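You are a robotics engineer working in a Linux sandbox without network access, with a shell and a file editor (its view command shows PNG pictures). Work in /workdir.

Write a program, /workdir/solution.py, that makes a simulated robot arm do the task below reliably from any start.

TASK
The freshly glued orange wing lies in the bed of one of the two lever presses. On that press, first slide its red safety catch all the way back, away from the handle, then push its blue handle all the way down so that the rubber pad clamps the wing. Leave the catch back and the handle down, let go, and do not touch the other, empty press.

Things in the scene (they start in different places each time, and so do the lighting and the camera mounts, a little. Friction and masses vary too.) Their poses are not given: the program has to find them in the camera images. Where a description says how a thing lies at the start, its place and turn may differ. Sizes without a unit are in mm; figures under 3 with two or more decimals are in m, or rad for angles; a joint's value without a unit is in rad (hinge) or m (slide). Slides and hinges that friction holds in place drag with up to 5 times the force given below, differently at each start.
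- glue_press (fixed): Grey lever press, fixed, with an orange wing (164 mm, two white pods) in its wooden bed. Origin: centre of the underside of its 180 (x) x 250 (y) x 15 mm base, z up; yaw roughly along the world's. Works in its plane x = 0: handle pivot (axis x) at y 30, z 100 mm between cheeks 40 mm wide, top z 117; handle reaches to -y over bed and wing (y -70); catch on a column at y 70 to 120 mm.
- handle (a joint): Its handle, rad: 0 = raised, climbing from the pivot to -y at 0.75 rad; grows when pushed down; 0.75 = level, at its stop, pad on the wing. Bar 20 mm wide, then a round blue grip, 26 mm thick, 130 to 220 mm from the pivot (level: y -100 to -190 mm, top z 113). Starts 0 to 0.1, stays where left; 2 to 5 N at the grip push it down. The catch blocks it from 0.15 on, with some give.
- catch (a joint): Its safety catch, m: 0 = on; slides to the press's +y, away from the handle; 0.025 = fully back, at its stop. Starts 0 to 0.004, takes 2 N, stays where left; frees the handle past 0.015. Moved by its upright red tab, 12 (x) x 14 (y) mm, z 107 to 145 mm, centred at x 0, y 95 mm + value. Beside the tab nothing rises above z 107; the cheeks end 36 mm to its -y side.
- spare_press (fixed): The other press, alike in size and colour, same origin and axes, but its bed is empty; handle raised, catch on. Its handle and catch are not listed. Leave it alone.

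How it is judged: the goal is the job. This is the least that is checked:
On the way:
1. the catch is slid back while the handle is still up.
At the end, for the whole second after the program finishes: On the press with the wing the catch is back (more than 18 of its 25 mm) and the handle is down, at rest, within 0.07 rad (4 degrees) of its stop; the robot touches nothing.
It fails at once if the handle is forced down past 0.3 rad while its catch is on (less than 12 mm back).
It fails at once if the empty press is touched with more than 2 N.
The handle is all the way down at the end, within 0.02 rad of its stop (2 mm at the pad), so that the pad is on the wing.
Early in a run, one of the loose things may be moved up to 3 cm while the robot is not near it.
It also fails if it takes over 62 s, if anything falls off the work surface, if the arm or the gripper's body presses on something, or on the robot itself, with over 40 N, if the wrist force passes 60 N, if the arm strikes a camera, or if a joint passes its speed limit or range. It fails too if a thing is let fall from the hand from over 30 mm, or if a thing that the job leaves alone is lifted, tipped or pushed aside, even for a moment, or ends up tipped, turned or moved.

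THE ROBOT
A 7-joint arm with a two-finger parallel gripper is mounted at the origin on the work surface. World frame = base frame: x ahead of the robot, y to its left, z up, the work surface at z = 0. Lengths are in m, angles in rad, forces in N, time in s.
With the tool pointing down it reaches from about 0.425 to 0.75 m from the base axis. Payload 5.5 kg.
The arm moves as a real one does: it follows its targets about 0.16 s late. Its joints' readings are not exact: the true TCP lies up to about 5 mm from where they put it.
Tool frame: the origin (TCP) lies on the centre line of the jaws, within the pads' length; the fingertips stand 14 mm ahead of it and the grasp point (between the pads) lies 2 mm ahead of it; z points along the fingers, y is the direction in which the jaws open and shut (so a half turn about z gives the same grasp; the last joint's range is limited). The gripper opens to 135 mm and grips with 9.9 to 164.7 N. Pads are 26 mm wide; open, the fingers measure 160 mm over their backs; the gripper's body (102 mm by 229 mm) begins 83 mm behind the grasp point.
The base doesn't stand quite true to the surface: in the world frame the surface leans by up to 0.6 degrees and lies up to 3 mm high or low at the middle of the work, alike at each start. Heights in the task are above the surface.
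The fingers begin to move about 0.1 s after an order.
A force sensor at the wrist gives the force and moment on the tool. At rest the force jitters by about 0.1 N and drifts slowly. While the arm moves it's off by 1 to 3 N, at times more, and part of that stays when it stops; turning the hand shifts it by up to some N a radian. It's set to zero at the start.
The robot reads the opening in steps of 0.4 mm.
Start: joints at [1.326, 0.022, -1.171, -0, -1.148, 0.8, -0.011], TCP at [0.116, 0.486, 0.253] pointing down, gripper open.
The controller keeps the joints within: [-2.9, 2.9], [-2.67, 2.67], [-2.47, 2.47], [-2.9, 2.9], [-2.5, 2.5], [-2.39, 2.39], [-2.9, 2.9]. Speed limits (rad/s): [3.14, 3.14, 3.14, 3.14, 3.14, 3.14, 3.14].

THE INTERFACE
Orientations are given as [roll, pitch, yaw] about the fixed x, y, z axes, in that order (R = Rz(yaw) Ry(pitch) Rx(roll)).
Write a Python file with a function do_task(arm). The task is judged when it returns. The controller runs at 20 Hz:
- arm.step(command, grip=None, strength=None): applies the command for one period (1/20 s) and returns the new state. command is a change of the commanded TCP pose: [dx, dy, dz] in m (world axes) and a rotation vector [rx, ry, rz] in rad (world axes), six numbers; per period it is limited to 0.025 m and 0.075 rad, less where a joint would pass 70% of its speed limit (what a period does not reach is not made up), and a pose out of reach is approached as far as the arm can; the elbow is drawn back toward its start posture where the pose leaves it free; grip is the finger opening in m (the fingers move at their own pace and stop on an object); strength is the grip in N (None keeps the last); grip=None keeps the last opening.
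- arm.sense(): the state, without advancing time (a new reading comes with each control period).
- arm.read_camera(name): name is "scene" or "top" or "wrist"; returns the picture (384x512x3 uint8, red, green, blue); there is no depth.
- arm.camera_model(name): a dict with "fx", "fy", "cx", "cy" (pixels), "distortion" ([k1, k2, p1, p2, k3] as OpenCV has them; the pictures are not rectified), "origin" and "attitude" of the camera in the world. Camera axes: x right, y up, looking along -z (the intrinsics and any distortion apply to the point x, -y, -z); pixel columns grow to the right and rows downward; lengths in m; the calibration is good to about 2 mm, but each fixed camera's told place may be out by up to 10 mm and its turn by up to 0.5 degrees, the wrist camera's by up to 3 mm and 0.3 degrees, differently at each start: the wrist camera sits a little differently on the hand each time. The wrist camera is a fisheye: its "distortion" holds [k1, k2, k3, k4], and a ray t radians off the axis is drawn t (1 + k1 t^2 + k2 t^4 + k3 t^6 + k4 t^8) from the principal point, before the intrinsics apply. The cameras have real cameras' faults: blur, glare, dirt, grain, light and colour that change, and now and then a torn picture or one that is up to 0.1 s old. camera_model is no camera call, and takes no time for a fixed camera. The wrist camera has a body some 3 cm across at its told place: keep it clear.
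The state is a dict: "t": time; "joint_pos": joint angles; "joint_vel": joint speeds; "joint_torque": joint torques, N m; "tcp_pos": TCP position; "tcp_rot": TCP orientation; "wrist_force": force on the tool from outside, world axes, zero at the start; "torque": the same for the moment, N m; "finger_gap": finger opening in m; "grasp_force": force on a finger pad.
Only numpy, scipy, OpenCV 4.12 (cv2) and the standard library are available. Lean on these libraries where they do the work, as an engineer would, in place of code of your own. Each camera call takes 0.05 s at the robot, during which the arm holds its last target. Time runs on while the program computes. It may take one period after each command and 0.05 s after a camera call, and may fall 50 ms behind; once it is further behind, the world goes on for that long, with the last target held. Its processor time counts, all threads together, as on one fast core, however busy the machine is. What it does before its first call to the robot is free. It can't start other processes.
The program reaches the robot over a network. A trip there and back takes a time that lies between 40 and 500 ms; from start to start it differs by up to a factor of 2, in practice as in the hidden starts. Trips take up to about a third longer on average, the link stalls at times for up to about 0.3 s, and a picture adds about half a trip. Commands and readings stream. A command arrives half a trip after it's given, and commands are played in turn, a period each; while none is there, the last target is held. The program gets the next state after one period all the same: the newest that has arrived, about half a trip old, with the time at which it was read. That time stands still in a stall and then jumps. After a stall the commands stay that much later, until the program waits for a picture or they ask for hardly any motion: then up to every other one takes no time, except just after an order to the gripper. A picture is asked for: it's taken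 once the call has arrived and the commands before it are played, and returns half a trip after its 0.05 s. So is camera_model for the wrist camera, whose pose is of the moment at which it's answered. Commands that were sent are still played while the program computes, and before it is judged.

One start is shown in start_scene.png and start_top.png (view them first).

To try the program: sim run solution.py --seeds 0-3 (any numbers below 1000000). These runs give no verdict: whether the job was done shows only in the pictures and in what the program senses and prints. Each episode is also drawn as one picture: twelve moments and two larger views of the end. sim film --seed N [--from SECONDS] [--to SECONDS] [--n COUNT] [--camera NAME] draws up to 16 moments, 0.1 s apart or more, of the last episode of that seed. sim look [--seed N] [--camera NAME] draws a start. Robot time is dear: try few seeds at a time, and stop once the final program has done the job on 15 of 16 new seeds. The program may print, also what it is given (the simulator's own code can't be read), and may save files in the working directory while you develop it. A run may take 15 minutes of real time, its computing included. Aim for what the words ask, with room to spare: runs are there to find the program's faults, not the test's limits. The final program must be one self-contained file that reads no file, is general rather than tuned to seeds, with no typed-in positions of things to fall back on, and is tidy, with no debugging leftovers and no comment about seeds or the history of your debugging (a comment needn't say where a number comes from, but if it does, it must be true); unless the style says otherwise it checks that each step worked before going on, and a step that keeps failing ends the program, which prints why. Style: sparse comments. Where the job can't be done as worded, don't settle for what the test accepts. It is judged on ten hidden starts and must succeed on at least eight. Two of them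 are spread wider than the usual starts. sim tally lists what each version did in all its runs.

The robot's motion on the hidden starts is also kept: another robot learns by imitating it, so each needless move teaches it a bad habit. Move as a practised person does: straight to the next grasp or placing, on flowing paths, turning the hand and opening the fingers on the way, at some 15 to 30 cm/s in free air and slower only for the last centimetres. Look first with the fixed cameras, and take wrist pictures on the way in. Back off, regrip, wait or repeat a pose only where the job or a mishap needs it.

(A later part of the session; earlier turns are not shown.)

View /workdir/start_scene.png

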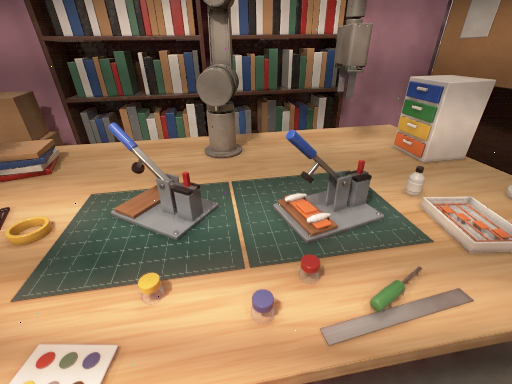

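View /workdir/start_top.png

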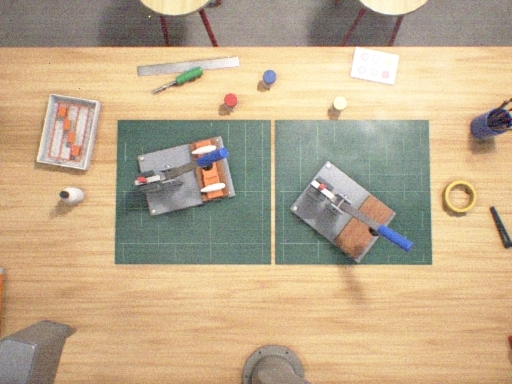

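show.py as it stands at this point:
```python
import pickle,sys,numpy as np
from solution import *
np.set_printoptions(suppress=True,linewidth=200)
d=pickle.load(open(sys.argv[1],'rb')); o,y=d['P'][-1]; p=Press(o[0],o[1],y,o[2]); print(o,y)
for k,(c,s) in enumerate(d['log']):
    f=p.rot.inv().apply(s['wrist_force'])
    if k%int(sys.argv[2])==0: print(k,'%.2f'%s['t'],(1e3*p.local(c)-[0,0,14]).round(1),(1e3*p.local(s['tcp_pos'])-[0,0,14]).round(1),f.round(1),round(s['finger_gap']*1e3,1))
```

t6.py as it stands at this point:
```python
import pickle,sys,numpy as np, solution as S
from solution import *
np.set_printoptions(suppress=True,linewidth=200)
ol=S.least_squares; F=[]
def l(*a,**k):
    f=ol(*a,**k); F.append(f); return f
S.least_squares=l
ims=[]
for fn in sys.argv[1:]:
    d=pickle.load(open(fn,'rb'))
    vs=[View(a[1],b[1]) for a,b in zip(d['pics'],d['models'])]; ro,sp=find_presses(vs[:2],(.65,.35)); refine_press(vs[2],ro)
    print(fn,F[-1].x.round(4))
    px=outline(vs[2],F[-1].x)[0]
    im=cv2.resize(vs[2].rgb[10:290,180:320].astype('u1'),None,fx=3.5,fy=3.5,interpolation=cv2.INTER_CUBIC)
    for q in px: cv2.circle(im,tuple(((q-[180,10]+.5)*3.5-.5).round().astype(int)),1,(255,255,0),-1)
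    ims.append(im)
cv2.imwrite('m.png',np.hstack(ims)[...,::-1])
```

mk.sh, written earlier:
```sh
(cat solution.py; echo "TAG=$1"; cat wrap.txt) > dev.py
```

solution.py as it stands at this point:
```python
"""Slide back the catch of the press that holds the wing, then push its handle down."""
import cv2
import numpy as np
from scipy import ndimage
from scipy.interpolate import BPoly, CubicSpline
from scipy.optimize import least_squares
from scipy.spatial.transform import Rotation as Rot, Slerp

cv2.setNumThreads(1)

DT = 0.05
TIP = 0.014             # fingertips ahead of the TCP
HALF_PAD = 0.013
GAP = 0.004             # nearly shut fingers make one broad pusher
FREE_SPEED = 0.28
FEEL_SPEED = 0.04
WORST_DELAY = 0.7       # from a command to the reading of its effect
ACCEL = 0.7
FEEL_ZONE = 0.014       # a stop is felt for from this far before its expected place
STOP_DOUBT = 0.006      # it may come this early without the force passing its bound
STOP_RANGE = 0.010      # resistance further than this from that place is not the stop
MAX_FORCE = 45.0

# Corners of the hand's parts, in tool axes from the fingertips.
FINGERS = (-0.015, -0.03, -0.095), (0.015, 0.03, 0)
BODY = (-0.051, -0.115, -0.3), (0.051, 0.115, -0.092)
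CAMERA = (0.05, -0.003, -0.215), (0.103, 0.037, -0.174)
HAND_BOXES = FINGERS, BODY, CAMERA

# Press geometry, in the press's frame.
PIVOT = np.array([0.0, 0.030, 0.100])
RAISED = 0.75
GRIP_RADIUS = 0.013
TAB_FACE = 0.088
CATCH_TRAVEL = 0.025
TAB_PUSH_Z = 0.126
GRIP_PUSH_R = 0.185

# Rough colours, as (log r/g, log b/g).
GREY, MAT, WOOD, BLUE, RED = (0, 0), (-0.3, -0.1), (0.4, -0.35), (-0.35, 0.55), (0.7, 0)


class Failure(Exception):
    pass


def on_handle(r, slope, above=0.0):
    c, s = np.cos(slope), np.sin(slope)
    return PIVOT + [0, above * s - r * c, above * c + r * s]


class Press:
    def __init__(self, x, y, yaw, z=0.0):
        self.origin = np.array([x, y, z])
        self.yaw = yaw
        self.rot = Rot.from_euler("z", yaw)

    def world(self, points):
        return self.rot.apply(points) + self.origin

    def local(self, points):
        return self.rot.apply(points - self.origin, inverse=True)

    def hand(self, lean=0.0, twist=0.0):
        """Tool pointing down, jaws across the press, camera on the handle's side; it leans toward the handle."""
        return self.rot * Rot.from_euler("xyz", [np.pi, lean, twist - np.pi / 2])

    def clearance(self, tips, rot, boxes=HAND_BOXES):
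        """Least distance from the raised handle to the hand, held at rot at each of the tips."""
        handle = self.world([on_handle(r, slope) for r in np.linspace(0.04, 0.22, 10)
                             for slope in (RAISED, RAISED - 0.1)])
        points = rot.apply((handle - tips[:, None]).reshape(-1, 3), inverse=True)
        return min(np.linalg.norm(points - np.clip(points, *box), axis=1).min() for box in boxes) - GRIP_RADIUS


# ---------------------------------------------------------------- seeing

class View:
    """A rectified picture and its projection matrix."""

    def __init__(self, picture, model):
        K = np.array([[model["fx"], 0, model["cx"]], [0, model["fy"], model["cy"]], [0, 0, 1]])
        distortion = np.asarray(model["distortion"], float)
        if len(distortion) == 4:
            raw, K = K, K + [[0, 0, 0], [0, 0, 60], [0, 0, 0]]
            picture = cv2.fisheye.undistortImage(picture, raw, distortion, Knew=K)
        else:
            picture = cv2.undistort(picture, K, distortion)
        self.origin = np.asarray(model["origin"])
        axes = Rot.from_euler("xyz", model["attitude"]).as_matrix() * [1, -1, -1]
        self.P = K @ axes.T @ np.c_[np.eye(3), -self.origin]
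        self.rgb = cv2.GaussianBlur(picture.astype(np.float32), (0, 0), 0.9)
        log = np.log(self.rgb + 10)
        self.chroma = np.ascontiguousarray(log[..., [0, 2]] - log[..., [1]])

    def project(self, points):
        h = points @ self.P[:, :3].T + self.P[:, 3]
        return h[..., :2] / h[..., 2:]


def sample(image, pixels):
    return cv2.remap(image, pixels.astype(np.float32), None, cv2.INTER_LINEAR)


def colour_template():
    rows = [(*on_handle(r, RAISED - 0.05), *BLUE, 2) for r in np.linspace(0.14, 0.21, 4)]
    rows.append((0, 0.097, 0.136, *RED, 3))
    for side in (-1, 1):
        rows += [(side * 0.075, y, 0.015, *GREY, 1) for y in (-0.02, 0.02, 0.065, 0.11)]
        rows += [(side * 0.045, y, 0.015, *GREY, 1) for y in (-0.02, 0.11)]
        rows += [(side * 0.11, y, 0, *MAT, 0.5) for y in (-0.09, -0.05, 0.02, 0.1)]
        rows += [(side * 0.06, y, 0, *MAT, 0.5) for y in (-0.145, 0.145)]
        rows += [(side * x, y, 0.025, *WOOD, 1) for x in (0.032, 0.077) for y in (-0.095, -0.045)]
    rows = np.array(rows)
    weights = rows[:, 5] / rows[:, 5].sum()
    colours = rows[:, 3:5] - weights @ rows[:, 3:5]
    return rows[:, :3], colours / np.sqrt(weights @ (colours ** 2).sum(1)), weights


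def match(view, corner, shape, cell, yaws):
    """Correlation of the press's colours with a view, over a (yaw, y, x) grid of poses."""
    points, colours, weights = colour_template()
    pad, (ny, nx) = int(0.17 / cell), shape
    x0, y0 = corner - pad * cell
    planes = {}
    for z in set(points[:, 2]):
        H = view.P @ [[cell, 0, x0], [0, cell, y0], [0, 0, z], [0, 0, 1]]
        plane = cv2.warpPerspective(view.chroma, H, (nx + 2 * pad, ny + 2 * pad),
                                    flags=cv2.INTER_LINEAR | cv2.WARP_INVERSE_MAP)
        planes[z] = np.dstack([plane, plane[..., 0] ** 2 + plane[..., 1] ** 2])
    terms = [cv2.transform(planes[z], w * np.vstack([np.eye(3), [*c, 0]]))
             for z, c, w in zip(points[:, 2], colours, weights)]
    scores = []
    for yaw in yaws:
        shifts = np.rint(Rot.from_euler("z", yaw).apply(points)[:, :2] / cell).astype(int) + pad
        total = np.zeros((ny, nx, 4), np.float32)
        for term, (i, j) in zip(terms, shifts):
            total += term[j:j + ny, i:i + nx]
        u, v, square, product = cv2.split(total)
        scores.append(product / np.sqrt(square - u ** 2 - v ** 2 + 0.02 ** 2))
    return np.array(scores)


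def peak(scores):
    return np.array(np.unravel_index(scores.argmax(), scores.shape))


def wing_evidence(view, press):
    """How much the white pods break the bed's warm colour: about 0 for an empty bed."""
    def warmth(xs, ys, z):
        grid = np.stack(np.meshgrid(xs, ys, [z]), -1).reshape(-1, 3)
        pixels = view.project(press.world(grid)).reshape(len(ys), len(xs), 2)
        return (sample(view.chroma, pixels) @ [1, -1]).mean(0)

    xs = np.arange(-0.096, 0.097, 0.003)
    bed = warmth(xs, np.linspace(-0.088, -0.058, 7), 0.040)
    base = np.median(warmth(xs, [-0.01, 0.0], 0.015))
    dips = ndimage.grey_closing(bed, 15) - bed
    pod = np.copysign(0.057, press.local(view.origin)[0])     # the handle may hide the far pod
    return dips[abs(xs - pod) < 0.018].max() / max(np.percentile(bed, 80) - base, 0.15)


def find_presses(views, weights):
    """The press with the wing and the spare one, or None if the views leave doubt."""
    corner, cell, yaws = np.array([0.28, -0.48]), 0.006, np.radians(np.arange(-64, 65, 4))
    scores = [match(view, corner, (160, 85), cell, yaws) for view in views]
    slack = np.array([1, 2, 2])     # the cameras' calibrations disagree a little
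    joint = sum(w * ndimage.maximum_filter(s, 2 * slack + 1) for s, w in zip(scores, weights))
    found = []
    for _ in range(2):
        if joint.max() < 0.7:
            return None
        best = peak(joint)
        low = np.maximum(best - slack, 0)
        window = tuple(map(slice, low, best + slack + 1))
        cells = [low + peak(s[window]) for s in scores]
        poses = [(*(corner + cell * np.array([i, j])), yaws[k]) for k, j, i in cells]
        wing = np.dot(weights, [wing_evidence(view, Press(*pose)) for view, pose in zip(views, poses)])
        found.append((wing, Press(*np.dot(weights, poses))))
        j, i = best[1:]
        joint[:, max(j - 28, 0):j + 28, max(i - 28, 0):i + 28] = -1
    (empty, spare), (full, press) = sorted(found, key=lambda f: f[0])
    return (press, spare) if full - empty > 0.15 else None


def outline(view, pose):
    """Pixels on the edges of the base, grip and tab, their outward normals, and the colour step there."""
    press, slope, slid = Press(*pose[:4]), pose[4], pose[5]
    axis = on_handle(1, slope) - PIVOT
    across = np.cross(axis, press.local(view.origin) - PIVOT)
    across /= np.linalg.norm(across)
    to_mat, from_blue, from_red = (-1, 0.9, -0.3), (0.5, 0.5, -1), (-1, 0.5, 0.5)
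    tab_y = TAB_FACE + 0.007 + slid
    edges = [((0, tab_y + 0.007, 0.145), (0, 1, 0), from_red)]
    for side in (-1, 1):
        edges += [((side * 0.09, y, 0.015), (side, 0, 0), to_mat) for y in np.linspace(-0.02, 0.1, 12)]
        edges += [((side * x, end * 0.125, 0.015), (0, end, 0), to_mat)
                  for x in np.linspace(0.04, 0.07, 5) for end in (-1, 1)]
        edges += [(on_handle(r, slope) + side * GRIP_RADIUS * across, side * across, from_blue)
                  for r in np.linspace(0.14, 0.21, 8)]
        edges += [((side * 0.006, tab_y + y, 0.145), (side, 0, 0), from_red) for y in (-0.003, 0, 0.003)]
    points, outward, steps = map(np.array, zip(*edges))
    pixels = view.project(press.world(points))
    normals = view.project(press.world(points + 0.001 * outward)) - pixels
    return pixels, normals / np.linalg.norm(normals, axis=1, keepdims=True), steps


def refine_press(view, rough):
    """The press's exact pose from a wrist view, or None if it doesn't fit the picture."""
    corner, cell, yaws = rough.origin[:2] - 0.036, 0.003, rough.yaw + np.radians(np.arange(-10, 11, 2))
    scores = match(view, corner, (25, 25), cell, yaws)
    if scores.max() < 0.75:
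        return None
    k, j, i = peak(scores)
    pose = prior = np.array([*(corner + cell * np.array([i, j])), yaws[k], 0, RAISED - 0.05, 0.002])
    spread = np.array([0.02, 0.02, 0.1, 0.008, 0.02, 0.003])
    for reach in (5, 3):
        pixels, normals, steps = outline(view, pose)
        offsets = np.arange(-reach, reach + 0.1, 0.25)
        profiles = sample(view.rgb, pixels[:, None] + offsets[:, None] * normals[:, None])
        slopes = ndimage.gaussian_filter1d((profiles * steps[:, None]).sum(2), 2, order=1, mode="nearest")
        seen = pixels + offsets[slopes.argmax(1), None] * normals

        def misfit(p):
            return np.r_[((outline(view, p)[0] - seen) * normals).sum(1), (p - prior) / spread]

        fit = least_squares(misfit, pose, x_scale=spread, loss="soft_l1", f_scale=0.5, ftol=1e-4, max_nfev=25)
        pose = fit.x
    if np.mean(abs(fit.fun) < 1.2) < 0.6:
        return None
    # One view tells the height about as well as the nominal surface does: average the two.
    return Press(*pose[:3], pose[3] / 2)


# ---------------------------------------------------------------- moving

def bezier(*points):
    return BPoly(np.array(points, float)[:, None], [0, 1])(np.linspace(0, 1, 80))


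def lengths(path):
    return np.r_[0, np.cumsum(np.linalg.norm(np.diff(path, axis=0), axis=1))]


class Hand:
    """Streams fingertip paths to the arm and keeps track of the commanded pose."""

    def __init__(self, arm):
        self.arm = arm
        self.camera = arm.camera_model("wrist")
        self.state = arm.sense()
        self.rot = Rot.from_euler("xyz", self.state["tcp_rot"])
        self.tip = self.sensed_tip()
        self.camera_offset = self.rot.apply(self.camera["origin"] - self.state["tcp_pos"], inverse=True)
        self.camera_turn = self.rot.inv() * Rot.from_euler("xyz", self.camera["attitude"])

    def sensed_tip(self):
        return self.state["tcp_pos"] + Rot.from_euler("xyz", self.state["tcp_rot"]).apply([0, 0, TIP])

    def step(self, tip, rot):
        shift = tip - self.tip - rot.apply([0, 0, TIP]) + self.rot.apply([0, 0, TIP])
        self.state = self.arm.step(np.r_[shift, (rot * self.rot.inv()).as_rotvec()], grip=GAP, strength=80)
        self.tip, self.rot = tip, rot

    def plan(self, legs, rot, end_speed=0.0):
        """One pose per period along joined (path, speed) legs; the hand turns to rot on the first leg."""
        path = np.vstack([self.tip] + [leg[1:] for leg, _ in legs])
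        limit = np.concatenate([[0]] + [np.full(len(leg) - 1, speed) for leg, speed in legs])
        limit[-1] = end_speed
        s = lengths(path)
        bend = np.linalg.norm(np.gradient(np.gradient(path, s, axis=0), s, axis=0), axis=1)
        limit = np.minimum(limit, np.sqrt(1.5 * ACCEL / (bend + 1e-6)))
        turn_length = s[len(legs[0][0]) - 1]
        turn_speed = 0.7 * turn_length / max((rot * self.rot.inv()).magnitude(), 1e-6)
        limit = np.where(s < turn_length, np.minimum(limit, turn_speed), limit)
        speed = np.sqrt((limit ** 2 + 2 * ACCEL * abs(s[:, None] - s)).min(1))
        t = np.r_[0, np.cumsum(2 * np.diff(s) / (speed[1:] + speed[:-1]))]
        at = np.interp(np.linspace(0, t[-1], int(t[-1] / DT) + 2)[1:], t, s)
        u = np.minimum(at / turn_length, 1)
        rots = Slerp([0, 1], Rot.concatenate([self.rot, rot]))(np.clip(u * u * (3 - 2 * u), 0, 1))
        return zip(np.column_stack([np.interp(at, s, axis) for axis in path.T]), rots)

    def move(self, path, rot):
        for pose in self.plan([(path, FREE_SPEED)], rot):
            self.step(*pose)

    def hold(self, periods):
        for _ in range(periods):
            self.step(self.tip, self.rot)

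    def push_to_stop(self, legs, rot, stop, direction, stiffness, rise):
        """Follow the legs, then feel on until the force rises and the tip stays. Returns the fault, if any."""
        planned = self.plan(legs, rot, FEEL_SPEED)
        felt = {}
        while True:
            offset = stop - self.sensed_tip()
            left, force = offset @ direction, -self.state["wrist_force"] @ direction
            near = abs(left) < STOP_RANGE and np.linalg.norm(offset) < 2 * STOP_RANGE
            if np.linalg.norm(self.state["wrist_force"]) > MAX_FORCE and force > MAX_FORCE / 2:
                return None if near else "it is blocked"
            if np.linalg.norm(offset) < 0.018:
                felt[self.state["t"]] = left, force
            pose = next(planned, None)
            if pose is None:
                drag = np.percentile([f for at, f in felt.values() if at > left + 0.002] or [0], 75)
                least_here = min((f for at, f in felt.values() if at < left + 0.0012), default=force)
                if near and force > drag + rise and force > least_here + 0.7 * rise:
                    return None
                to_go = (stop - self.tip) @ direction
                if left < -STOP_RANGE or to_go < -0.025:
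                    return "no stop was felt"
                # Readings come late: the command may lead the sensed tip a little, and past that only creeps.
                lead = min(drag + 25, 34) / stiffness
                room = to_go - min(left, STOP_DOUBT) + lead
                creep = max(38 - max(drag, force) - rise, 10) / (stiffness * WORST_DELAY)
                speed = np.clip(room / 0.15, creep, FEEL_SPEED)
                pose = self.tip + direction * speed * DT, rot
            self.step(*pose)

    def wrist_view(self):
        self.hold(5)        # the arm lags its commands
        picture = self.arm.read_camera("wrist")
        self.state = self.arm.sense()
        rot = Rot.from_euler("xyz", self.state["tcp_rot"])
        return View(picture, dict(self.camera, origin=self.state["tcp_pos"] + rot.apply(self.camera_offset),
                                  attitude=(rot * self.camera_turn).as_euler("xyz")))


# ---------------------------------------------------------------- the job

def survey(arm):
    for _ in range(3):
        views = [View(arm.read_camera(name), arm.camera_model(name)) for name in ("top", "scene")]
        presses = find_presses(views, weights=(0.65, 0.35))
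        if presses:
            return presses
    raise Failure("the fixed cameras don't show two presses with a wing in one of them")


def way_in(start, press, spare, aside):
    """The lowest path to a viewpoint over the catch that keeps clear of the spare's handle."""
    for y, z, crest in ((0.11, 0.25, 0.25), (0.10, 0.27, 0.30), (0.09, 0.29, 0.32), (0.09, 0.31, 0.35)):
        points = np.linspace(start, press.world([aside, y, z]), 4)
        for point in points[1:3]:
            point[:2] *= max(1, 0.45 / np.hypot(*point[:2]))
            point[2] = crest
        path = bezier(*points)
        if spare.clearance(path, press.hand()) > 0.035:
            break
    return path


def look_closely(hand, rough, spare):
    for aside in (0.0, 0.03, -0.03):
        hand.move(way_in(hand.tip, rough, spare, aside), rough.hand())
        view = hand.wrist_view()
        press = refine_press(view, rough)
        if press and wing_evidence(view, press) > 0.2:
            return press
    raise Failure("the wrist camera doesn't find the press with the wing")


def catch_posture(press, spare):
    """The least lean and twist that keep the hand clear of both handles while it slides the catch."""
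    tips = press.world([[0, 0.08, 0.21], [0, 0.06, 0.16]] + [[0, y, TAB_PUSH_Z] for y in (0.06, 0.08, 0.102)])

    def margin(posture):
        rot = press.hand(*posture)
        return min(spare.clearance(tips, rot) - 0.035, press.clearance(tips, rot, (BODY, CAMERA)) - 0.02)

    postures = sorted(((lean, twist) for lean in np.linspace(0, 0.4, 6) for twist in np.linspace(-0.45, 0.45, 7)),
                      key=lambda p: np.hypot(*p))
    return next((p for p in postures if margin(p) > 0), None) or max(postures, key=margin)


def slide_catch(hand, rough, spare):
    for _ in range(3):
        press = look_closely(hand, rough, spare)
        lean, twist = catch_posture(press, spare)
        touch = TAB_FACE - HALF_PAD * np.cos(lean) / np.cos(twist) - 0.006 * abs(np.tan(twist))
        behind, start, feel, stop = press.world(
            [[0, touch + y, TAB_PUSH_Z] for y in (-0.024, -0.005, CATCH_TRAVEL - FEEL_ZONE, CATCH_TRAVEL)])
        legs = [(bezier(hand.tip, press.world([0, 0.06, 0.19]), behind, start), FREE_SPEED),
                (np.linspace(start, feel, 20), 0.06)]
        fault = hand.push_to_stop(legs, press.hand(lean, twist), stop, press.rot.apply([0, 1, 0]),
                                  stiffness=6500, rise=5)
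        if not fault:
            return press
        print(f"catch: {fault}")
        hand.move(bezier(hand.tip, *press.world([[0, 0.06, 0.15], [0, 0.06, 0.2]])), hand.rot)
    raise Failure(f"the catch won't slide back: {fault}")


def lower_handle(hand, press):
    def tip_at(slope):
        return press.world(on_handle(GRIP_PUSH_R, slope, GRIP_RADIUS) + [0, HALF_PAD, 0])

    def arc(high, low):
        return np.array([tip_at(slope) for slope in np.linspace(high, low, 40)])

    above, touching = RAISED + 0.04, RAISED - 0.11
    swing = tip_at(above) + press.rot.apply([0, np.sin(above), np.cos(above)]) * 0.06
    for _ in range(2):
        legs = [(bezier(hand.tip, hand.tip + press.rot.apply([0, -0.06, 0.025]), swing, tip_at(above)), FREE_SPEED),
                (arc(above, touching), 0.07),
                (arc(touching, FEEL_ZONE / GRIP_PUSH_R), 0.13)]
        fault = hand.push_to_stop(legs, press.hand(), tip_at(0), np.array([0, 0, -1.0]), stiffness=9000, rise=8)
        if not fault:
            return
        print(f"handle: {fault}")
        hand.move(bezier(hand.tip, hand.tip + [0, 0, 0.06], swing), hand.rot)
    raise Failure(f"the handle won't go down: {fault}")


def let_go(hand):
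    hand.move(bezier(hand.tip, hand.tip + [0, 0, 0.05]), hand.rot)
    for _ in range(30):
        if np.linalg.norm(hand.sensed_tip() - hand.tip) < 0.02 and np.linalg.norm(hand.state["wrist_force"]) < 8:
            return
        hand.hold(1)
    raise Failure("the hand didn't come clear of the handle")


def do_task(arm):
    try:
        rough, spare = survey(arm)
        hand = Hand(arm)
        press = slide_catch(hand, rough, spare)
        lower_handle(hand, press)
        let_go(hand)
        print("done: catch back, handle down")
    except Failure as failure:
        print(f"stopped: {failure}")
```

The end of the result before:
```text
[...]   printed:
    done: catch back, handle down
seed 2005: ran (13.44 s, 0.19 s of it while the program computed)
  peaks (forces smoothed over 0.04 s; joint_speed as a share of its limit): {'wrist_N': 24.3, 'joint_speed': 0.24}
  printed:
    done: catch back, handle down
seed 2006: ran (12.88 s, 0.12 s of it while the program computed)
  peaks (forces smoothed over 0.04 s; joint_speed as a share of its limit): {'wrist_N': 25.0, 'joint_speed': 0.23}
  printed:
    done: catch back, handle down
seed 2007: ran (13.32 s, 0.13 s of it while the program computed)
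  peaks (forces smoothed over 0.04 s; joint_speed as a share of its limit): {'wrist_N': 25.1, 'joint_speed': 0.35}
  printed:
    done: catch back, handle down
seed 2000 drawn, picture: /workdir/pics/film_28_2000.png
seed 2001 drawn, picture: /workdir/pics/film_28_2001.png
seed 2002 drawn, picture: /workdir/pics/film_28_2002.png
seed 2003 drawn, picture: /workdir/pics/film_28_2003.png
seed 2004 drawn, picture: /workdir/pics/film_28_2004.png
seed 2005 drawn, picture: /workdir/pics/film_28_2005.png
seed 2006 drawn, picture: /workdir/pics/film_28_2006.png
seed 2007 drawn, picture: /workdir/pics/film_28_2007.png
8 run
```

```bash
cd /workdir; sh mk.sh 5; sim run dev.py --seeds 2003; python summ.py data/r5_*; python show.py data/r5_* 2 | tail -n +24; sed -i 's/; ro,sp=/[:2]; v=View.__new__(View); v.__dict__=d["V"][0]; vs.append(v); ro,sp=/' t6.py; python t6.py data/r5_* data/r4_2899.pkl data/r3_9946.pkl data/r4_1911.pkl
```

View /workdir/m.png

```text
seed 2003: ran (12.67 s, 0.16 s of it while the program computed)
  peaks (forces smoothed over 0.04 s; joint_speed as a share of its limit): {'wrist_N': 52.9, 'joint_speed': 0.3}
  printed:
    done: catch back, handle down
    data/r5_5396.pkl
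seed 2003 drawn, picture: /workdir/pics/film_29_2003.png
1 run
r5_5396.pkl [ 0.664 -0.128 -0.012] 0.34 npic 3 rough err [-4.  1.] -0.01 ncc 0.95 inl 0.68 wing 0.93 clear 0.042
    catch r 0.63 drag 10.5 stop at 96.6 peak 22.6 |F| 23.4 k 4.3 lat -4.5 dur 1.9
    handle r 0.76 drag 2.5 stop at 123.2 peak 51.1 |F| 53.5 k 7.2 lat -14.2 dur 1.1
44 3.03 [-74.9 255.  317.9] [-112.4  338.7  321.8] [ 0.2  0.5 -1. ] 4.0
46 3.13 [-64.  229.6 316.3] [-101.6  313.3  321.6] [0.1 0.1 0.4] 4.0
48 3.23 [-53.1 204.2 314.4] [-90.9 287.9 321. ] [ 1.3 -1.8  1. ] 4.0
50 3.33 [-42.1 178.8 312.2] [-80.1 262.5 320.1] [ 0.5 -0.6  0.2] 4.0
52 3.41 [-31.  153.6 309.6] [-71.9 243.4 319.1] [ 0.7 -0.   0.4] 4.0
54 3.54 [-20.2 129.4 306.9] [-57.4 209.7 317. ] [ 0.1 -0.5 -0.2] 4.0
56 3.61 [-11.7 110.9 304.7] [-50.  192.8 315.7] [ 0.3 -0.9 -0.6] 4.0
58 3.73 [ -6.3  99.1 303.1] [-37.  163.4 313.1] [ 0.6 -1.7 -0.2] 4.0
60 3.83 [ -3.9  93.9 302.5] [-25.5 137.6 310.4] [ 0.1 -3.5  1. ] 4.0
62 3.86 [ -2.7  91.4 302.1] [-23.1 132.3 309.7] [-0.3 -3.3  0.9] 4.0
64 4.04 [ -2.7  91.4 302.1] [-10.5 104.1 306. ] [-0.4 -1.1 -0.6] 4.0
66 4.13 [ -2.7  91.4 302.1] [ -7.1  97.6 304.9] [-0.4 -1.2 -1.1] 4.0
68 4.61 [ -2.6  90.3 298.5] [ -2.9  91.3 302.8] [-0.6 -0.9 -0.1] 4.0
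70 4.72 [ -2.4  87.8 289.3] [ -2.8  91.2 302.7] [-0.6 -1.1 -0.3] 4.0
72 4.83 [ -2.1  83.5 273.3] [ -2.9  90.9 302.8] [-0.4 -1.  -0.3] 4.0
74 4.93 [ -1.6  77.8 250.9] [ -3.9  90.7 300.2] [-0.8  0.1  2.1] 4.0
76 5.01 [ -1.1  71.5 224.4] [ -2.6  89.1 292.4] [-1.5 -0.8  2.4] 4.0
78 5.13 [ -0.7  65.9 197.7] [ -0.2  83.9 273.7] [-0.5 -0.1  1.8] 4.0
80 5.23 [ -0.3  61.7 171. ] [  0.6  78.5 253.4] [-0.4  1.6  0.5] 4.0
82 5.33 [ -0.1  60.1 148.6] [  0.9  72.6 228.7] [-0.3 -1.1  0.8] 4.0
84 5.42 [ -0.   62.1 132.9] [  0.8  67.8 204.6] [ 1.3 -0.2  2.2] 4.0
86 5.53 [  0.   68.4 126.2] [ -0.4  63.8 176.8] [-0.3 -1.3 -1.3] 4.0
88 5.62 [  0.   74.6 126. ] [ -1.3  62.4 158.1] [-1.8 -1.2 -1.7] 4.0
90 5.73 [  0.   80.5 126. ] [ -1.7  62.5 137.4] [ 0.8 -2.1 -0.9] 4.0
92 5.83 [  0.  86. 126.] [ -2.1  65.3 127.5] [-0.7 -1.7 -1.9] 4.0
94 5.93 [  0.  90. 126.] [  0.3  70.5 126.1] [ 0.7 -0.9 -1. ] 4.0
96 6.03 [  0.   93.9 126. ] [  1.   76.2 126.3] [-2.9 -9.7 -2.6] 4.0
98 6.13 [  0.   96.1 126. ] [  1.1  81.5 126.4] [ -2.7 -11.   -3.3] 4.0
100 6.23 [  0.   97.1 126. ] [  1.2  86.  126.4] [ -3.1 -10.3  -3.2] 4.0
102 6.33 [  0.   98.3 126. ] [  1.3  89.8 126.3] [ -2.8 -10.1  -3.2] 4.0
104 6.42 [  0.   98.8 126. ] [  1.3  92.3 126.3] [ -1.9 -10.5  -3.9] 4.0
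106 6.53 [  0.   99.3 126. ] [  1.4  94.  126.4] [ -1.5 -10.5  -3.1] 4.0
108 6.63 [  0.   99.8 126. ] [  1.4  95.1 126.4] [ -2.  -10.6  -3.6] 4.0
110 6.73 [  0.  100.3 126. ] [  1.4  95.8 126.4] [ -1.8 -10.6  -3.1] 4.0
112 6.83 [  0.  100.8 126. ] [  1.4  96.4 126.4] [ -1.6 -10.8  -3.5] 4.0
114 6.94 [  0.  101.3 126. ] [  1.4  96.8 126.4] [ -2.6 -13.6  -3.5] 4.0
116 7.03 [  0.  101.8 126. ] [  1.5  96.8 126.4] [ -3.1 -15.7  -3.6] 4.0
118 7.12 [  0.  100.6 126.6] [  1.5  96.9 126.4] [ -3.8 -18.3  -4.1] 4.0
120 7.23 [  0.   94.9 129.4] [  1.5  97.  126.4] [ -4.3 -21.1  -4.3] 4.0
122 7.34 [  0.   83.1 136.7] [  1.5  97.1 126.4] [ -4.5 -22.6  -4.2] 4.0
124 7.43 [  0.   66.7 149.5] [  1.5  97.  126.4] [ -4.3 -22.6  -4.3] 4.0
126 7.53 [  0.   46.8 167.7] [  2.5  95.6 128.6] [-1.2  1.  -1.2] 4.0
128 7.63 [  0.   26.9 187.3] [  2.3  87.1 137.6] [ 1.1  1.2 -1.4] 4.0
130 7.73 [  0.    7.1 206.9] [  1.1  73.  149.1] [-2.1  3.4 -0.5] 4.0
132 7.83 [  0.  -13.5 225.7] [  1.7  54.5 165.5] [ 0.5 -1.3  0.5] 4.0
134 7.93 [  0.  -35.8 241.6] [  2.1  34.9 184.4] [ 1.3 -2.9  0.6] 4.0
136 8.03 [  0.  -56.1 248.7] [  2.3  14.9 203.8] [-1.1 -0.6  0.3] 4.0
138 8.13 [  0.  -71.5 245.5] [  2.5  -5.8 222.7] [-2.5 -0.7  1.9] 4.0
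140 8.23 [  0.  -79.1 239.6] [  2.7 -27.4 238.6] [ 1.3 -0.7  0.1] 4.0
142 8.33 [  0.  -84.3 234.9] [  2.7 -47.6 247.2] [-0.8 -1.5  0.6] 4.0
144 8.43 [  0.  -89.3 230. ] [  2.4 -63.4 247. ] [ 0.2 -1.9  2.7] 4.0
146 8.53 [  0.  -94.1 224.9] [  1.7 -72.9 242.7] [-0.7 -1.9 -0.3] 4.0
148 8.61 [  0.  -98.8 219.5] [  1.2 -79.  238.3] [-0.4 -1.6 -0.6] 4.0
150 8.73 [   0.  -105.9  210.5] [  0.9 -86.5 231.9] [-0.5 -0.8  0.8] 4.0
152 8.83 [   0.  -113.3  199.9] [  0.7 -91.6 227.3] [0.5 1.4 2.1] 4.0
154 8.93 [   0.  -119.9  188.7] [  0.4 -96.  223.1] [0.3 3.3 1.3] 4.0
156 9.01 [   0.  -125.7  177.1] [  -0.1 -100.8  218.3] [1.8 3.  2.5] 4.0
158 9.13 [   0.  -130.6  165.2] [  -0.1 -110.1  205.5] [-0.   1.5  0.3] 4.0
160 9.23 [   0.  -134.8  152.9] [  -0.  -117.2  193.3] [-0.9  1.8  1.8] 4.0
162 9.31 [   0.  -138.   140.4] [  -0.1 -121.9  184.1] [-1.1  1.5  1.3] 4.0
164 9.43 [   0.  -140.   129.8] [   0.  -128.6  168.8] [-1.2  2.5  3.2] 4.0
166 9.53 [   0.  -140.5  124.9] [   0.2 -133.   156.4] [-0.7  1.4  1.7] 4.0
168 9.63 [   0.  -140.5  120.9] [   0.3 -136.5  144. ] [0.3 1.3 2. ] 4.0
170 9.72 [   0.  -140.5  118.3] [   0.4 -138.6  135.1] [-0.4  0.3  1.7] 4.0
172 9.82 [   0.  -140.5  117.2] [   0.4 -139.8  128.2] [-1.4  1.   2.5] 4.0
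174 9.93 [   0.  -140.5  116.5] [   0.6 -140.4  123.2] [-1.5 -0.6  2.6] 4.0
176 10.02 [   0.  -140.5  116.2] [   0.6 -140.5  121.6] [-7.4  3.6 31.5] 4.0
178 10.13 [   0.  -140.5  119.5] [   0.7 -140.6  121. ] [-11.    6.4  44.7] 4.0
180 10.22 [   0.  -140.5  129.4] [   0.8 -140.6  120.9] [-13.    7.7  50. ] 4.0
182 10.33 [   0.  -140.5  145.5] [   1.  -140.8  120.7] [-14.7   8.4  44. ] 4.0
184 10.43 [   0.  -140.5  158.7] [   1.1 -140.9  121.1] [-17.1  10.5  35.8] 4.0
186 10.53 [   0.  -140.5  165.3] [   2.5 -142.   124.3] [ 0.6 -1.9 -2.5] 4.0
188 10.62 [   0.  -140.5  166.2] [   1.1 -140.9  136.4] [ 0.  -0.2 -0.5] 4.0
190 10.73 [   0.  -140.5  166.2] [   0.8 -140.7  151.7] [-1.3 -1.6  1.6] 4.0
data/r5_5396.pkl [ 0.6639 -0.1281  0.337  -0.0243  0.7026  0.0015]
data/r4_2899.pkl [ 0.5675 -0.1068 -0.3809 -0.0078  0.6141  0.004 ]
data/r3_9946.pkl [ 0.5224 -0.2268  0.3589 -0.0054  0.6822  0.001 ]
data/r4_1911.pkl [ 0.6012 -0.3181 -0.0155 -0.0057  0.6404  0.0015]
```

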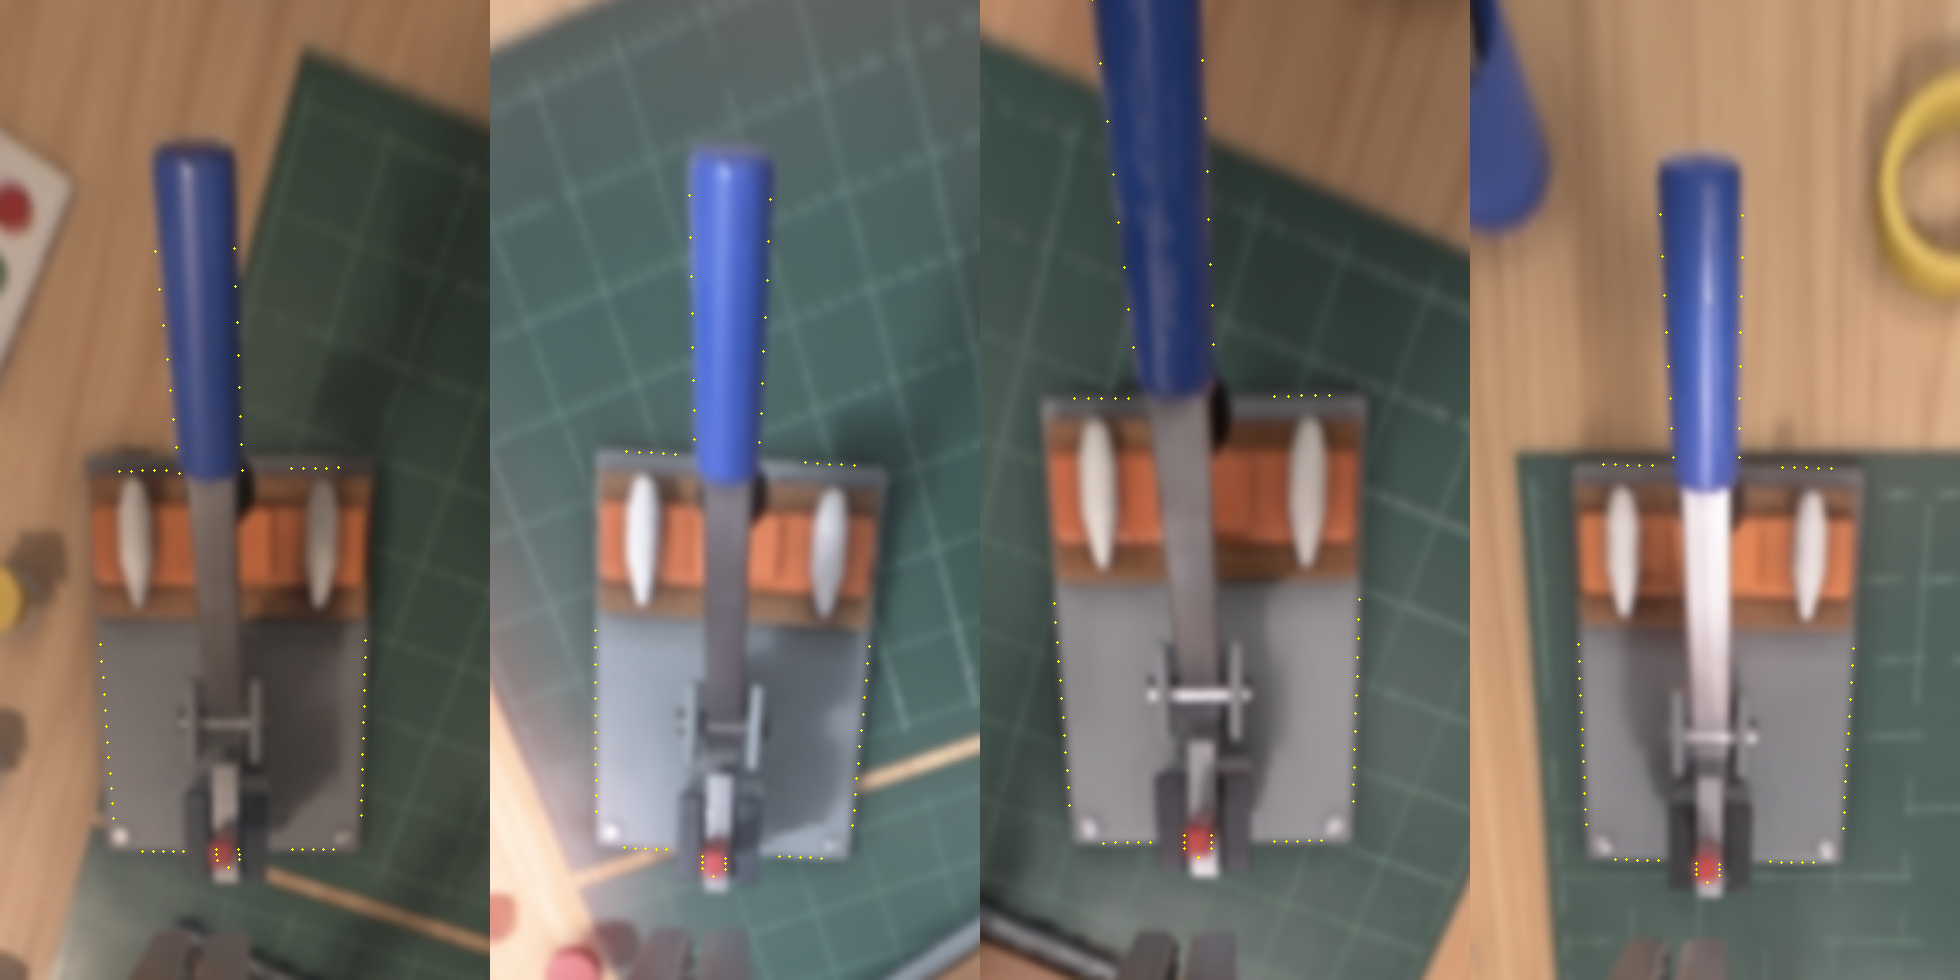

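```bash
cd /workdir; python - <<'E'
s=open('solution.py').read()
def rep(a,b):
    global s
    assert s.count(a)==1,a
    s=s.replace(a,b)
rep("BPoly, CubicSpline","BPoly")
rep("HALF_PAD = 0.013\n","HALF_PAD = 0.013\nSURFACE_Z = -0.004      # the work surface in the arm's readings, measured by touch\n")
rep("yaw, z=0.0):","yaw, z=SURFACE_Z):")
rep("[0, 0, z], [0, 0, 1]]","[0, 0, SURFACE_Z + z], [0, 0, 1]]")
rep("and the colour step there.","and the colour steps possible there.")
rep('''    to_mat, from_blue, from_red = (-1, 0.9, -0.3), (0.5, 0.5, -1), (-1, 0.5, 0.5)
''','''    from_grey = [(-1, 0.9, -0.3), (0.8, 0, -0.8)]       # to the mat or to the bare table
    from_blue, from_red = [(0.5, 0.5, -1)] * 2, [(-1, 0.5, 0.5)] * 2
''')
rep("(side, 0, 0), to_mat) for y in np.linspace(-0.02, 0.1, 12)]","(side, 0, 0), from_grey) for y in np.linspace(-0.015, 0.1, 12)]")
rep('''[((side * x, end * 0.125, 0.015), (0, end, 0), to_mat)
                  for x in np.linspace(0.04, 0.07, 5) for end in (-1, 1)]''','''[((side * x, 0.125, 0.015), (0, 1, 0), from_grey) for x in np.linspace(0.04, 0.07, 5)]''')
rep('''        slopes = ndimage.gaussian_filter1d((profiles * steps[:, None]).sum(2), 2, order=1, mode="nearest")
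        seen = pixels + offsets[slopes.argmax(1), None] * normals''','''        slopes = ndimage.gaussian_filter1d(steps @ profiles.transpose(0, 2, 1), 2, order=1, mode="nearest")
        seen = pixels + offsets[slopes.max(1).argmax(1), None] * normals''')
rep("Press(*pose[:4]), pose[4], pose[5]","Press(*pose[:3]), pose[3], pose[4]")
rep("yaws[k], 0, RAISED","yaws[k], RAISED"); rep("0.1, 0.008, 0.02","0.1, 0.02")
rep('''    if np.mean(abs(fit.fun) < 1.2) < 0.6:
        return None
    # One view tells the height about as well as the nominal surface does: average the two.
    return Press(*pose[:3], pose[3] / 2)''','''    return Press(*pose[:3]) if np.mean(abs(fit.fun) < 1.5) > 0.6 else None''')
open('solution.py','w').write(s)
E
cat > t8.py <<'E'
import pickle,sys,glob,solution as S
from solution import *
ol=S.least_squares; F=[]
def l(*a,**k):
    f=ol(*a,**k); F.append(f); return f
S.least_squares=l
for fn in sorted(glob.glob('data/r[345]_*')):
    d=pickle.load(open(fn,'rb')); vs=[View(a[1],b[1]) for a,b in zip(d['pics'][:2],d['models'])]
    v=View.__new__(View); v.__dict__=d['V'][0]; ro,sp=find_presses(vs,(.65,.35)); p=refine_press(v,ro); o,y=d['P'][-1]; q=Press(o[0],o[1],y,o[2])
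    P=np.array([[0,.1,0],[0,-.15,0]]); print(fn,(1e3*(q.local(p.world(P))-P))[:,:2].round(1).tolist(),'inl %.2f'%np.mean(abs(F[-1].fun)<1.5),F[-1].x[3:].round(3))
E
python t8.py; sh mk.sh 6; sim run dev.py --seeds 2003; python summ.py data/r6_*
```

```text
data/r3_1911.pkl [[0.1, 0.0], [-0.5, 0.0]] inl 0.98 [0.666 0.001]
data/r3_3797.pkl [[-0.3, 0.6], [2.4, 0.7]] inl 0.98 [0.7   0.001]
data/r3_9164.pkl [[-0.3, -0.8], [0.3, -0.8]] inl 0.98 [0.658 0.002]
data/r3_9946.pkl [[-0.1, 0.4], [0.1, 0.4]] inl 0.98 [0.669 0.   ]
data/r3_9957.pkl [[-0.9, 0.5], [-0.0, 0.5]] inl 0.98 [0.65  0.002]
data/r4_1911.pkl [[0.1, 0.0], [-0.5, 0.0]] inl 0.98 [0.666 0.001]
data/r4_2899.pkl [[-0.2, 0.0], [0.5, 0.0]] inl 0.97 [0.569 0.003]
data/r4_4769.pkl [[-0.3, -0.4], [0.0, -0.4]] inl 0.98 [0.682 0.003]
data/r5_5396.pkl [[2.7, -4.6], [-1.3, -4.5]] inl 0.98 [0.631 0.001]
seed 2003: ran (14.07 s, 0.11 s of it while the program computed)
  peaks (forces smoothed over 0.04 s; joint_speed as a share of its limit): {'wrist_N': 25.9, 'joint_speed': 0.3}
  printed:
    done: catch back, handle down
    data/r6_5396.pkl
seed 2003 drawn, picture: /workdir/pics/film_30_2003.png
1 run
r6_5396.pkl [ 0.666 -0.132 -0.004] 0.32 npic 3 rough err [-7.  7.] 0.00 ncc 0.95 inl 0.98 wing 0.94 clear 0.043
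    catch r 0.64 drag 10.6 stop at 101.3 peak 25.1 |F| 27.0 k 5.0 lat -3.9 dur 2.3
    handle r 0.76 drag 2.2 stop at 113.2 peak 19.4 |F| 19.6 k 6.2 lat -2.7 dur 2.2
```

```bash
cd /workdir; sim run solution.py --seeds 3000-3007 | grep -v -e drawn -e printed
```

```text
seed 3000: ran (15.56 s, 0.12 s of it while the program computed)
  peaks (forces smoothed over 0.04 s; joint_speed as a share of its limit): {'wrist_N': 28.32, 'joint_speed': 0.22}
    done: catch back, handle down
seed 3001: ran (13.45 s, 0.17 s of it while the program computed)
  peaks (forces smoothed over 0.04 s; joint_speed as a share of its limit): {'wrist_N': 27.86, 'joint_speed': 0.26}
    done: catch back, handle down
seed 3002: ran (14.54 s, 0.13 s of it while the program computed)
  peaks (forces smoothed over 0.04 s; joint_speed as a share of its limit): {'wrist_N': 26.43, 'joint_speed': 0.29}
    done: catch back, handle down
seed 3003: ran (12.02 s, 0.19 s of it while the program computed)
  peaks (forces smoothed over 0.04 s; joint_speed as a share of its limit): {'wrist_N': 26.27, 'joint_speed': 0.43}
    done: catch back, handle down
seed 3004: ran (13.07 s, 0.17 s of it while the program computed)
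  peaks (forces smoothed over 0.04 s; joint_speed as a share of its limit): {'wrist_N': 21.34, 'joint_speed': 0.31}
    done: catch back, handle down
seed 3005: ran (13.87 s, 0.09 s of it while the program computed)
  peaks (forces smoothed over 0.04 s; joint_speed as a share of its limit): {'wrist_N': 21.5, 'joint_speed': 0.3}
    done: catch back, handle down
seed 3006: ran (14.48 s, 0.12 s of it while the program computed)
  peaks (forces smoothed over 0.04 s; joint_speed as a share of its limit): {'wrist_N': 25.98, 'joint_speed': 0.28}
    done: catch back, handle down
seed 3007: ran (14.54 s, 0.13 s of it while the program computed)
  peaks (forces smoothed over 0.04 s; joint_speed as a share of its limit): {'wrist_N': 26.21, 'joint_speed': 0.26}
    done: catch back, handle down
8 run
```

```bash
cd /workdir; sim run solution.py --seeds 3008-3015 | grep -v -e drawn -e printed; python - <<'E'
import cv2,glob,numpy as np
ims=[cv2.resize(cv2.imread(glob.glob(f'pics/film_*_{s}.png')[0])[490:640,900:1160],None,fx=1.9,fy=1.9,interpolation=cv2.INTER_CUBIC) for s in range(3000,3016)]
cv2.imwrite('m.png',np.vstack([np.hstack(ims[i:i+4]) for i in range(0,16,4)]))
E
sim tally
```

View /workdir/m.png

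```text
seed 3008: ran (12.96 s, 0.12 s of it while the program computed)
  peaks (forces smoothed over 0.04 s; joint_speed as a share of its limit): {'wrist_N': 28.24, 'joint_speed': 0.46}
    done: catch back, handle down
seed 3009: ran (12.68 s, 0.17 s of it while the program computed)
  peaks (forces smoothed over 0.04 s; joint_speed as a share of its limit): {'wrist_N': 22.43, 'joint_speed': 0.23}
    done: catch back, handle down
seed 3010: ran (14.11 s, 0.17 s of it while the program computed)
  peaks (forces smoothed over 0.04 s; joint_speed as a share of its limit): {'wrist_N': 27.12, 'joint_speed': 0.21}
    done: catch back, handle down
seed 3011: ran (13.27 s, 0.17 s of it while the program computed)
  peaks (forces smoothed over 0.04 s; joint_speed as a share of its limit): {'wrist_N': 28.82, 'joint_speed': 0.21}
    done: catch back, handle down
seed 3012: ran (14.57 s, 0.18 s of it while the program computed)
  peaks (forces smoothed over 0.04 s; joint_speed as a share of its limit): {'wrist_N': 28.98, 'joint_speed': 0.33}
    done: catch back, handle down
seed 3013: ran (13.42 s, 0.12 s of it while the program computed)
  peaks (forces smoothed over 0.04 s; joint_speed as a share of its limit): {'wrist_N': 25.88, 'joint_speed': 0.22}
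    done: catch back, handle down
seed 3014: ran (13.76 s, 0.17 s of it while the program computed)
  peaks (forces smoothed over 0.04 s; joint_speed as a share of its limit): {'wrist_N': 26.94, 'joint_speed': 0.25}
    done: catch back, handle down
seed 3015: ran (13.66 s, 0.12 s of it while the program computed)
  peaks (forces smoothed over 0.04 s; joint_speed as a share of its limit): {'wrist_N': 28.09, 'joint_speed': 0.27}
    done: catch back, handle down
8 run
version 1, grab.py: 3 runs, on seeds 0-2; peak wrist force 0 N, highest fall 0 mm, largest shift of a thing to be left alone 0 mm
version 2, grab.py: 3 runs, on seeds 8-9,11; peak wrist force 0 N, highest fall 0 mm, largest shift of a thing to be left alone 0 mm
version 3, ex1.py: 1 runs, on seeds 0; peak wrist force 2 N, highest fall 0 mm, largest shift of a thing to be left alone 0 mm
version 4, dev.py: 1 runs, on seeds 0; peak wrist force 0 N, highest fall 0 mm, largest shift of a thing to be left alone 0 mm
version 5, dev.py: 1 runs, on seeds 0; peak wrist force 41 N, highest fall 0 mm, largest shift of a thing to be left alone 0 mm
version 6, dev.py: 3 runs, on seeds 111,147,160; peak wrist force 38 N, highest fall 0 mm, largest shift of a thing to be left alone 0 mm
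version 7, dev.py: 5 runs, on seeds 8-9,11,106,141; peak wrist force 32 N, highest fall 0 mm, largest shift of a thing to be left alone 0 mm
version 8, dev.py: 3 runs, on seeds 129,141,166; peak wrist force 38 N, highest fall 0 mm, largest shift of a thing to be left alone 0 mm
version 9, solution.py: 8 runs, on seeds 2000-2007; peak wrist force 54 N, highest fall 0 mm, largest shift of a thing to be left alone 0 mm
version 10, dev.py: 1 runs, on seeds 2003; peak wrist force 53 N, highest fall 0 mm, largest shift of a thing to be left alone 0 mm
version 11, dev.py: 1 runs, on seeds 2003; peak wrist force 26 N, highest fall 0 mm, largest shift of a thing to be left alone 0 mm
version 12, solution.py as it stands: 16 runs, on seeds 3000-3015; peak wrist force 29 N, highest fall 0 mm, largest shift of a thing to be left alone 0 mm
```

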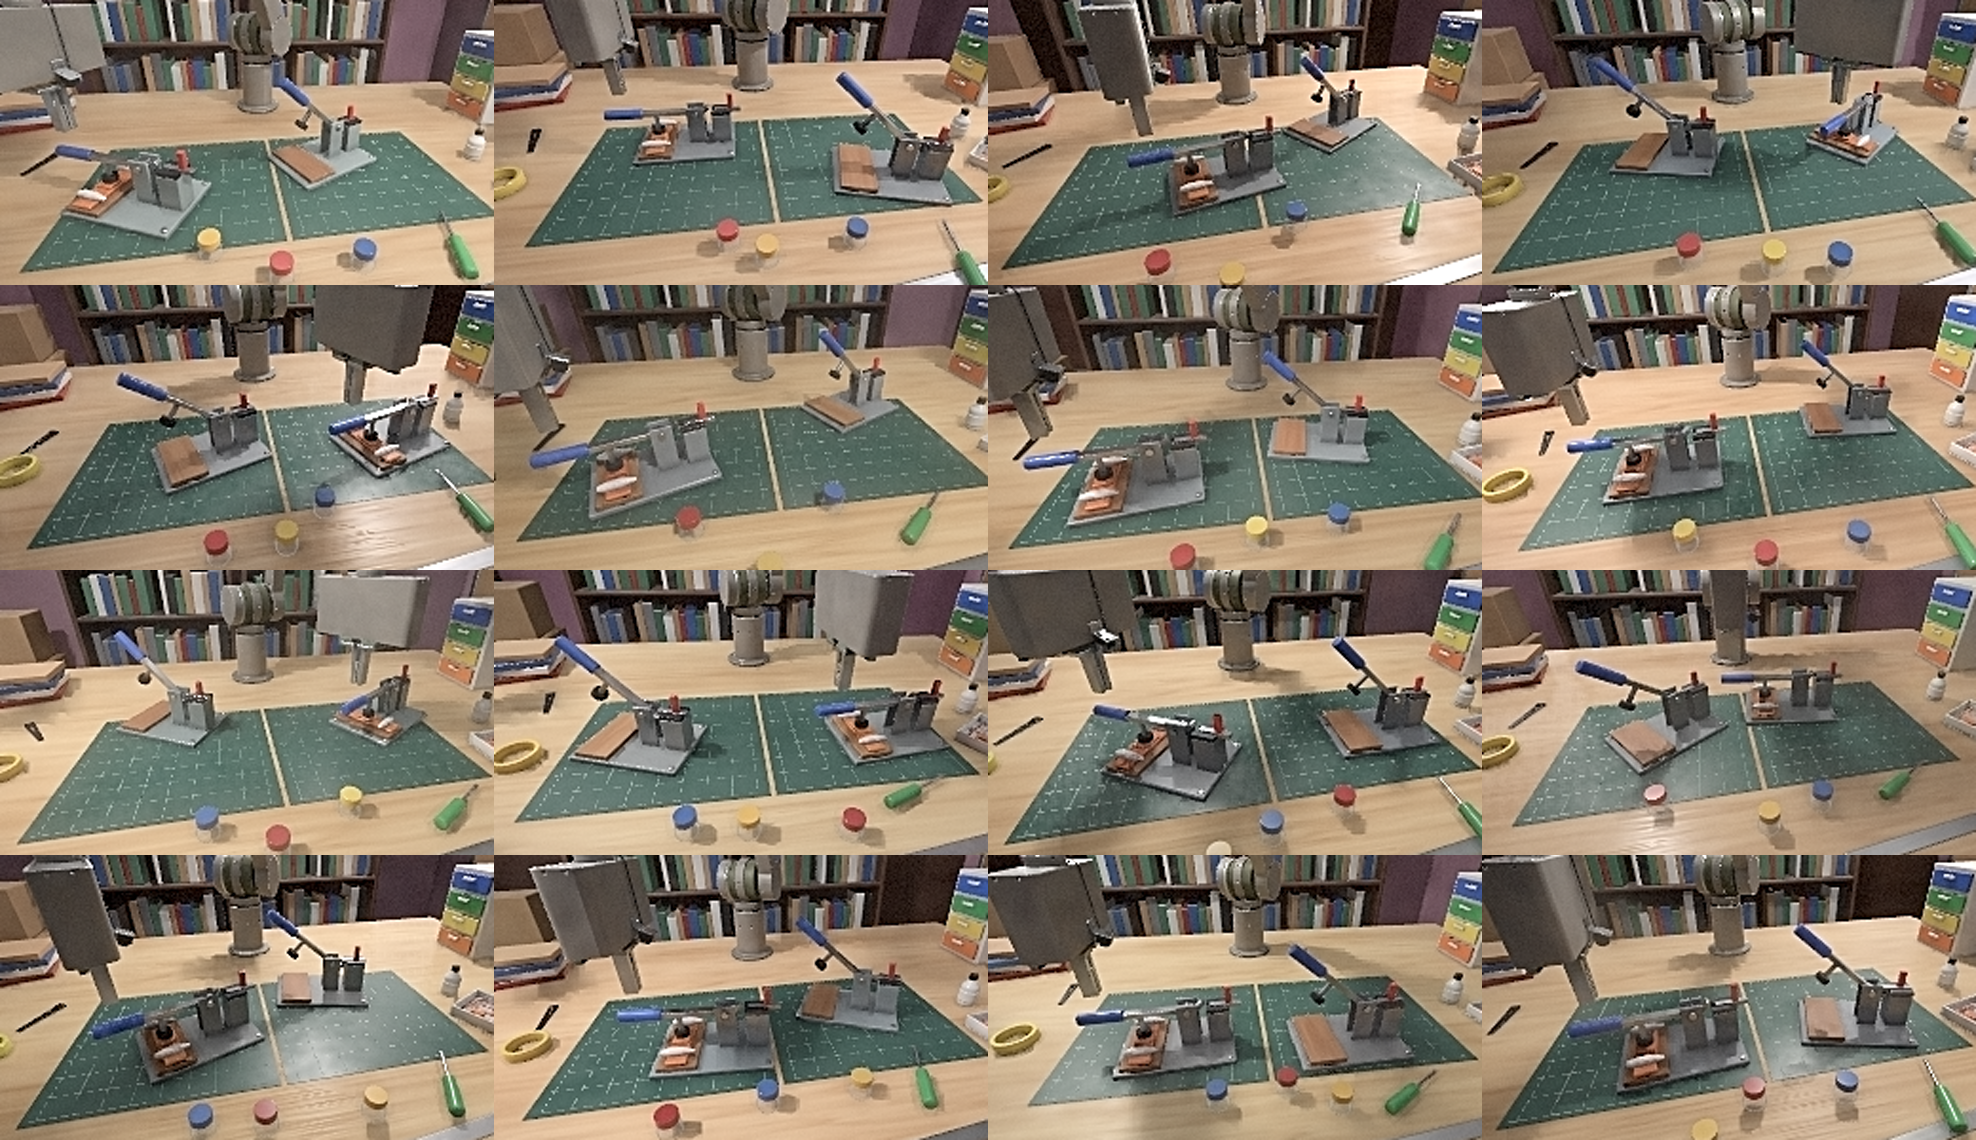

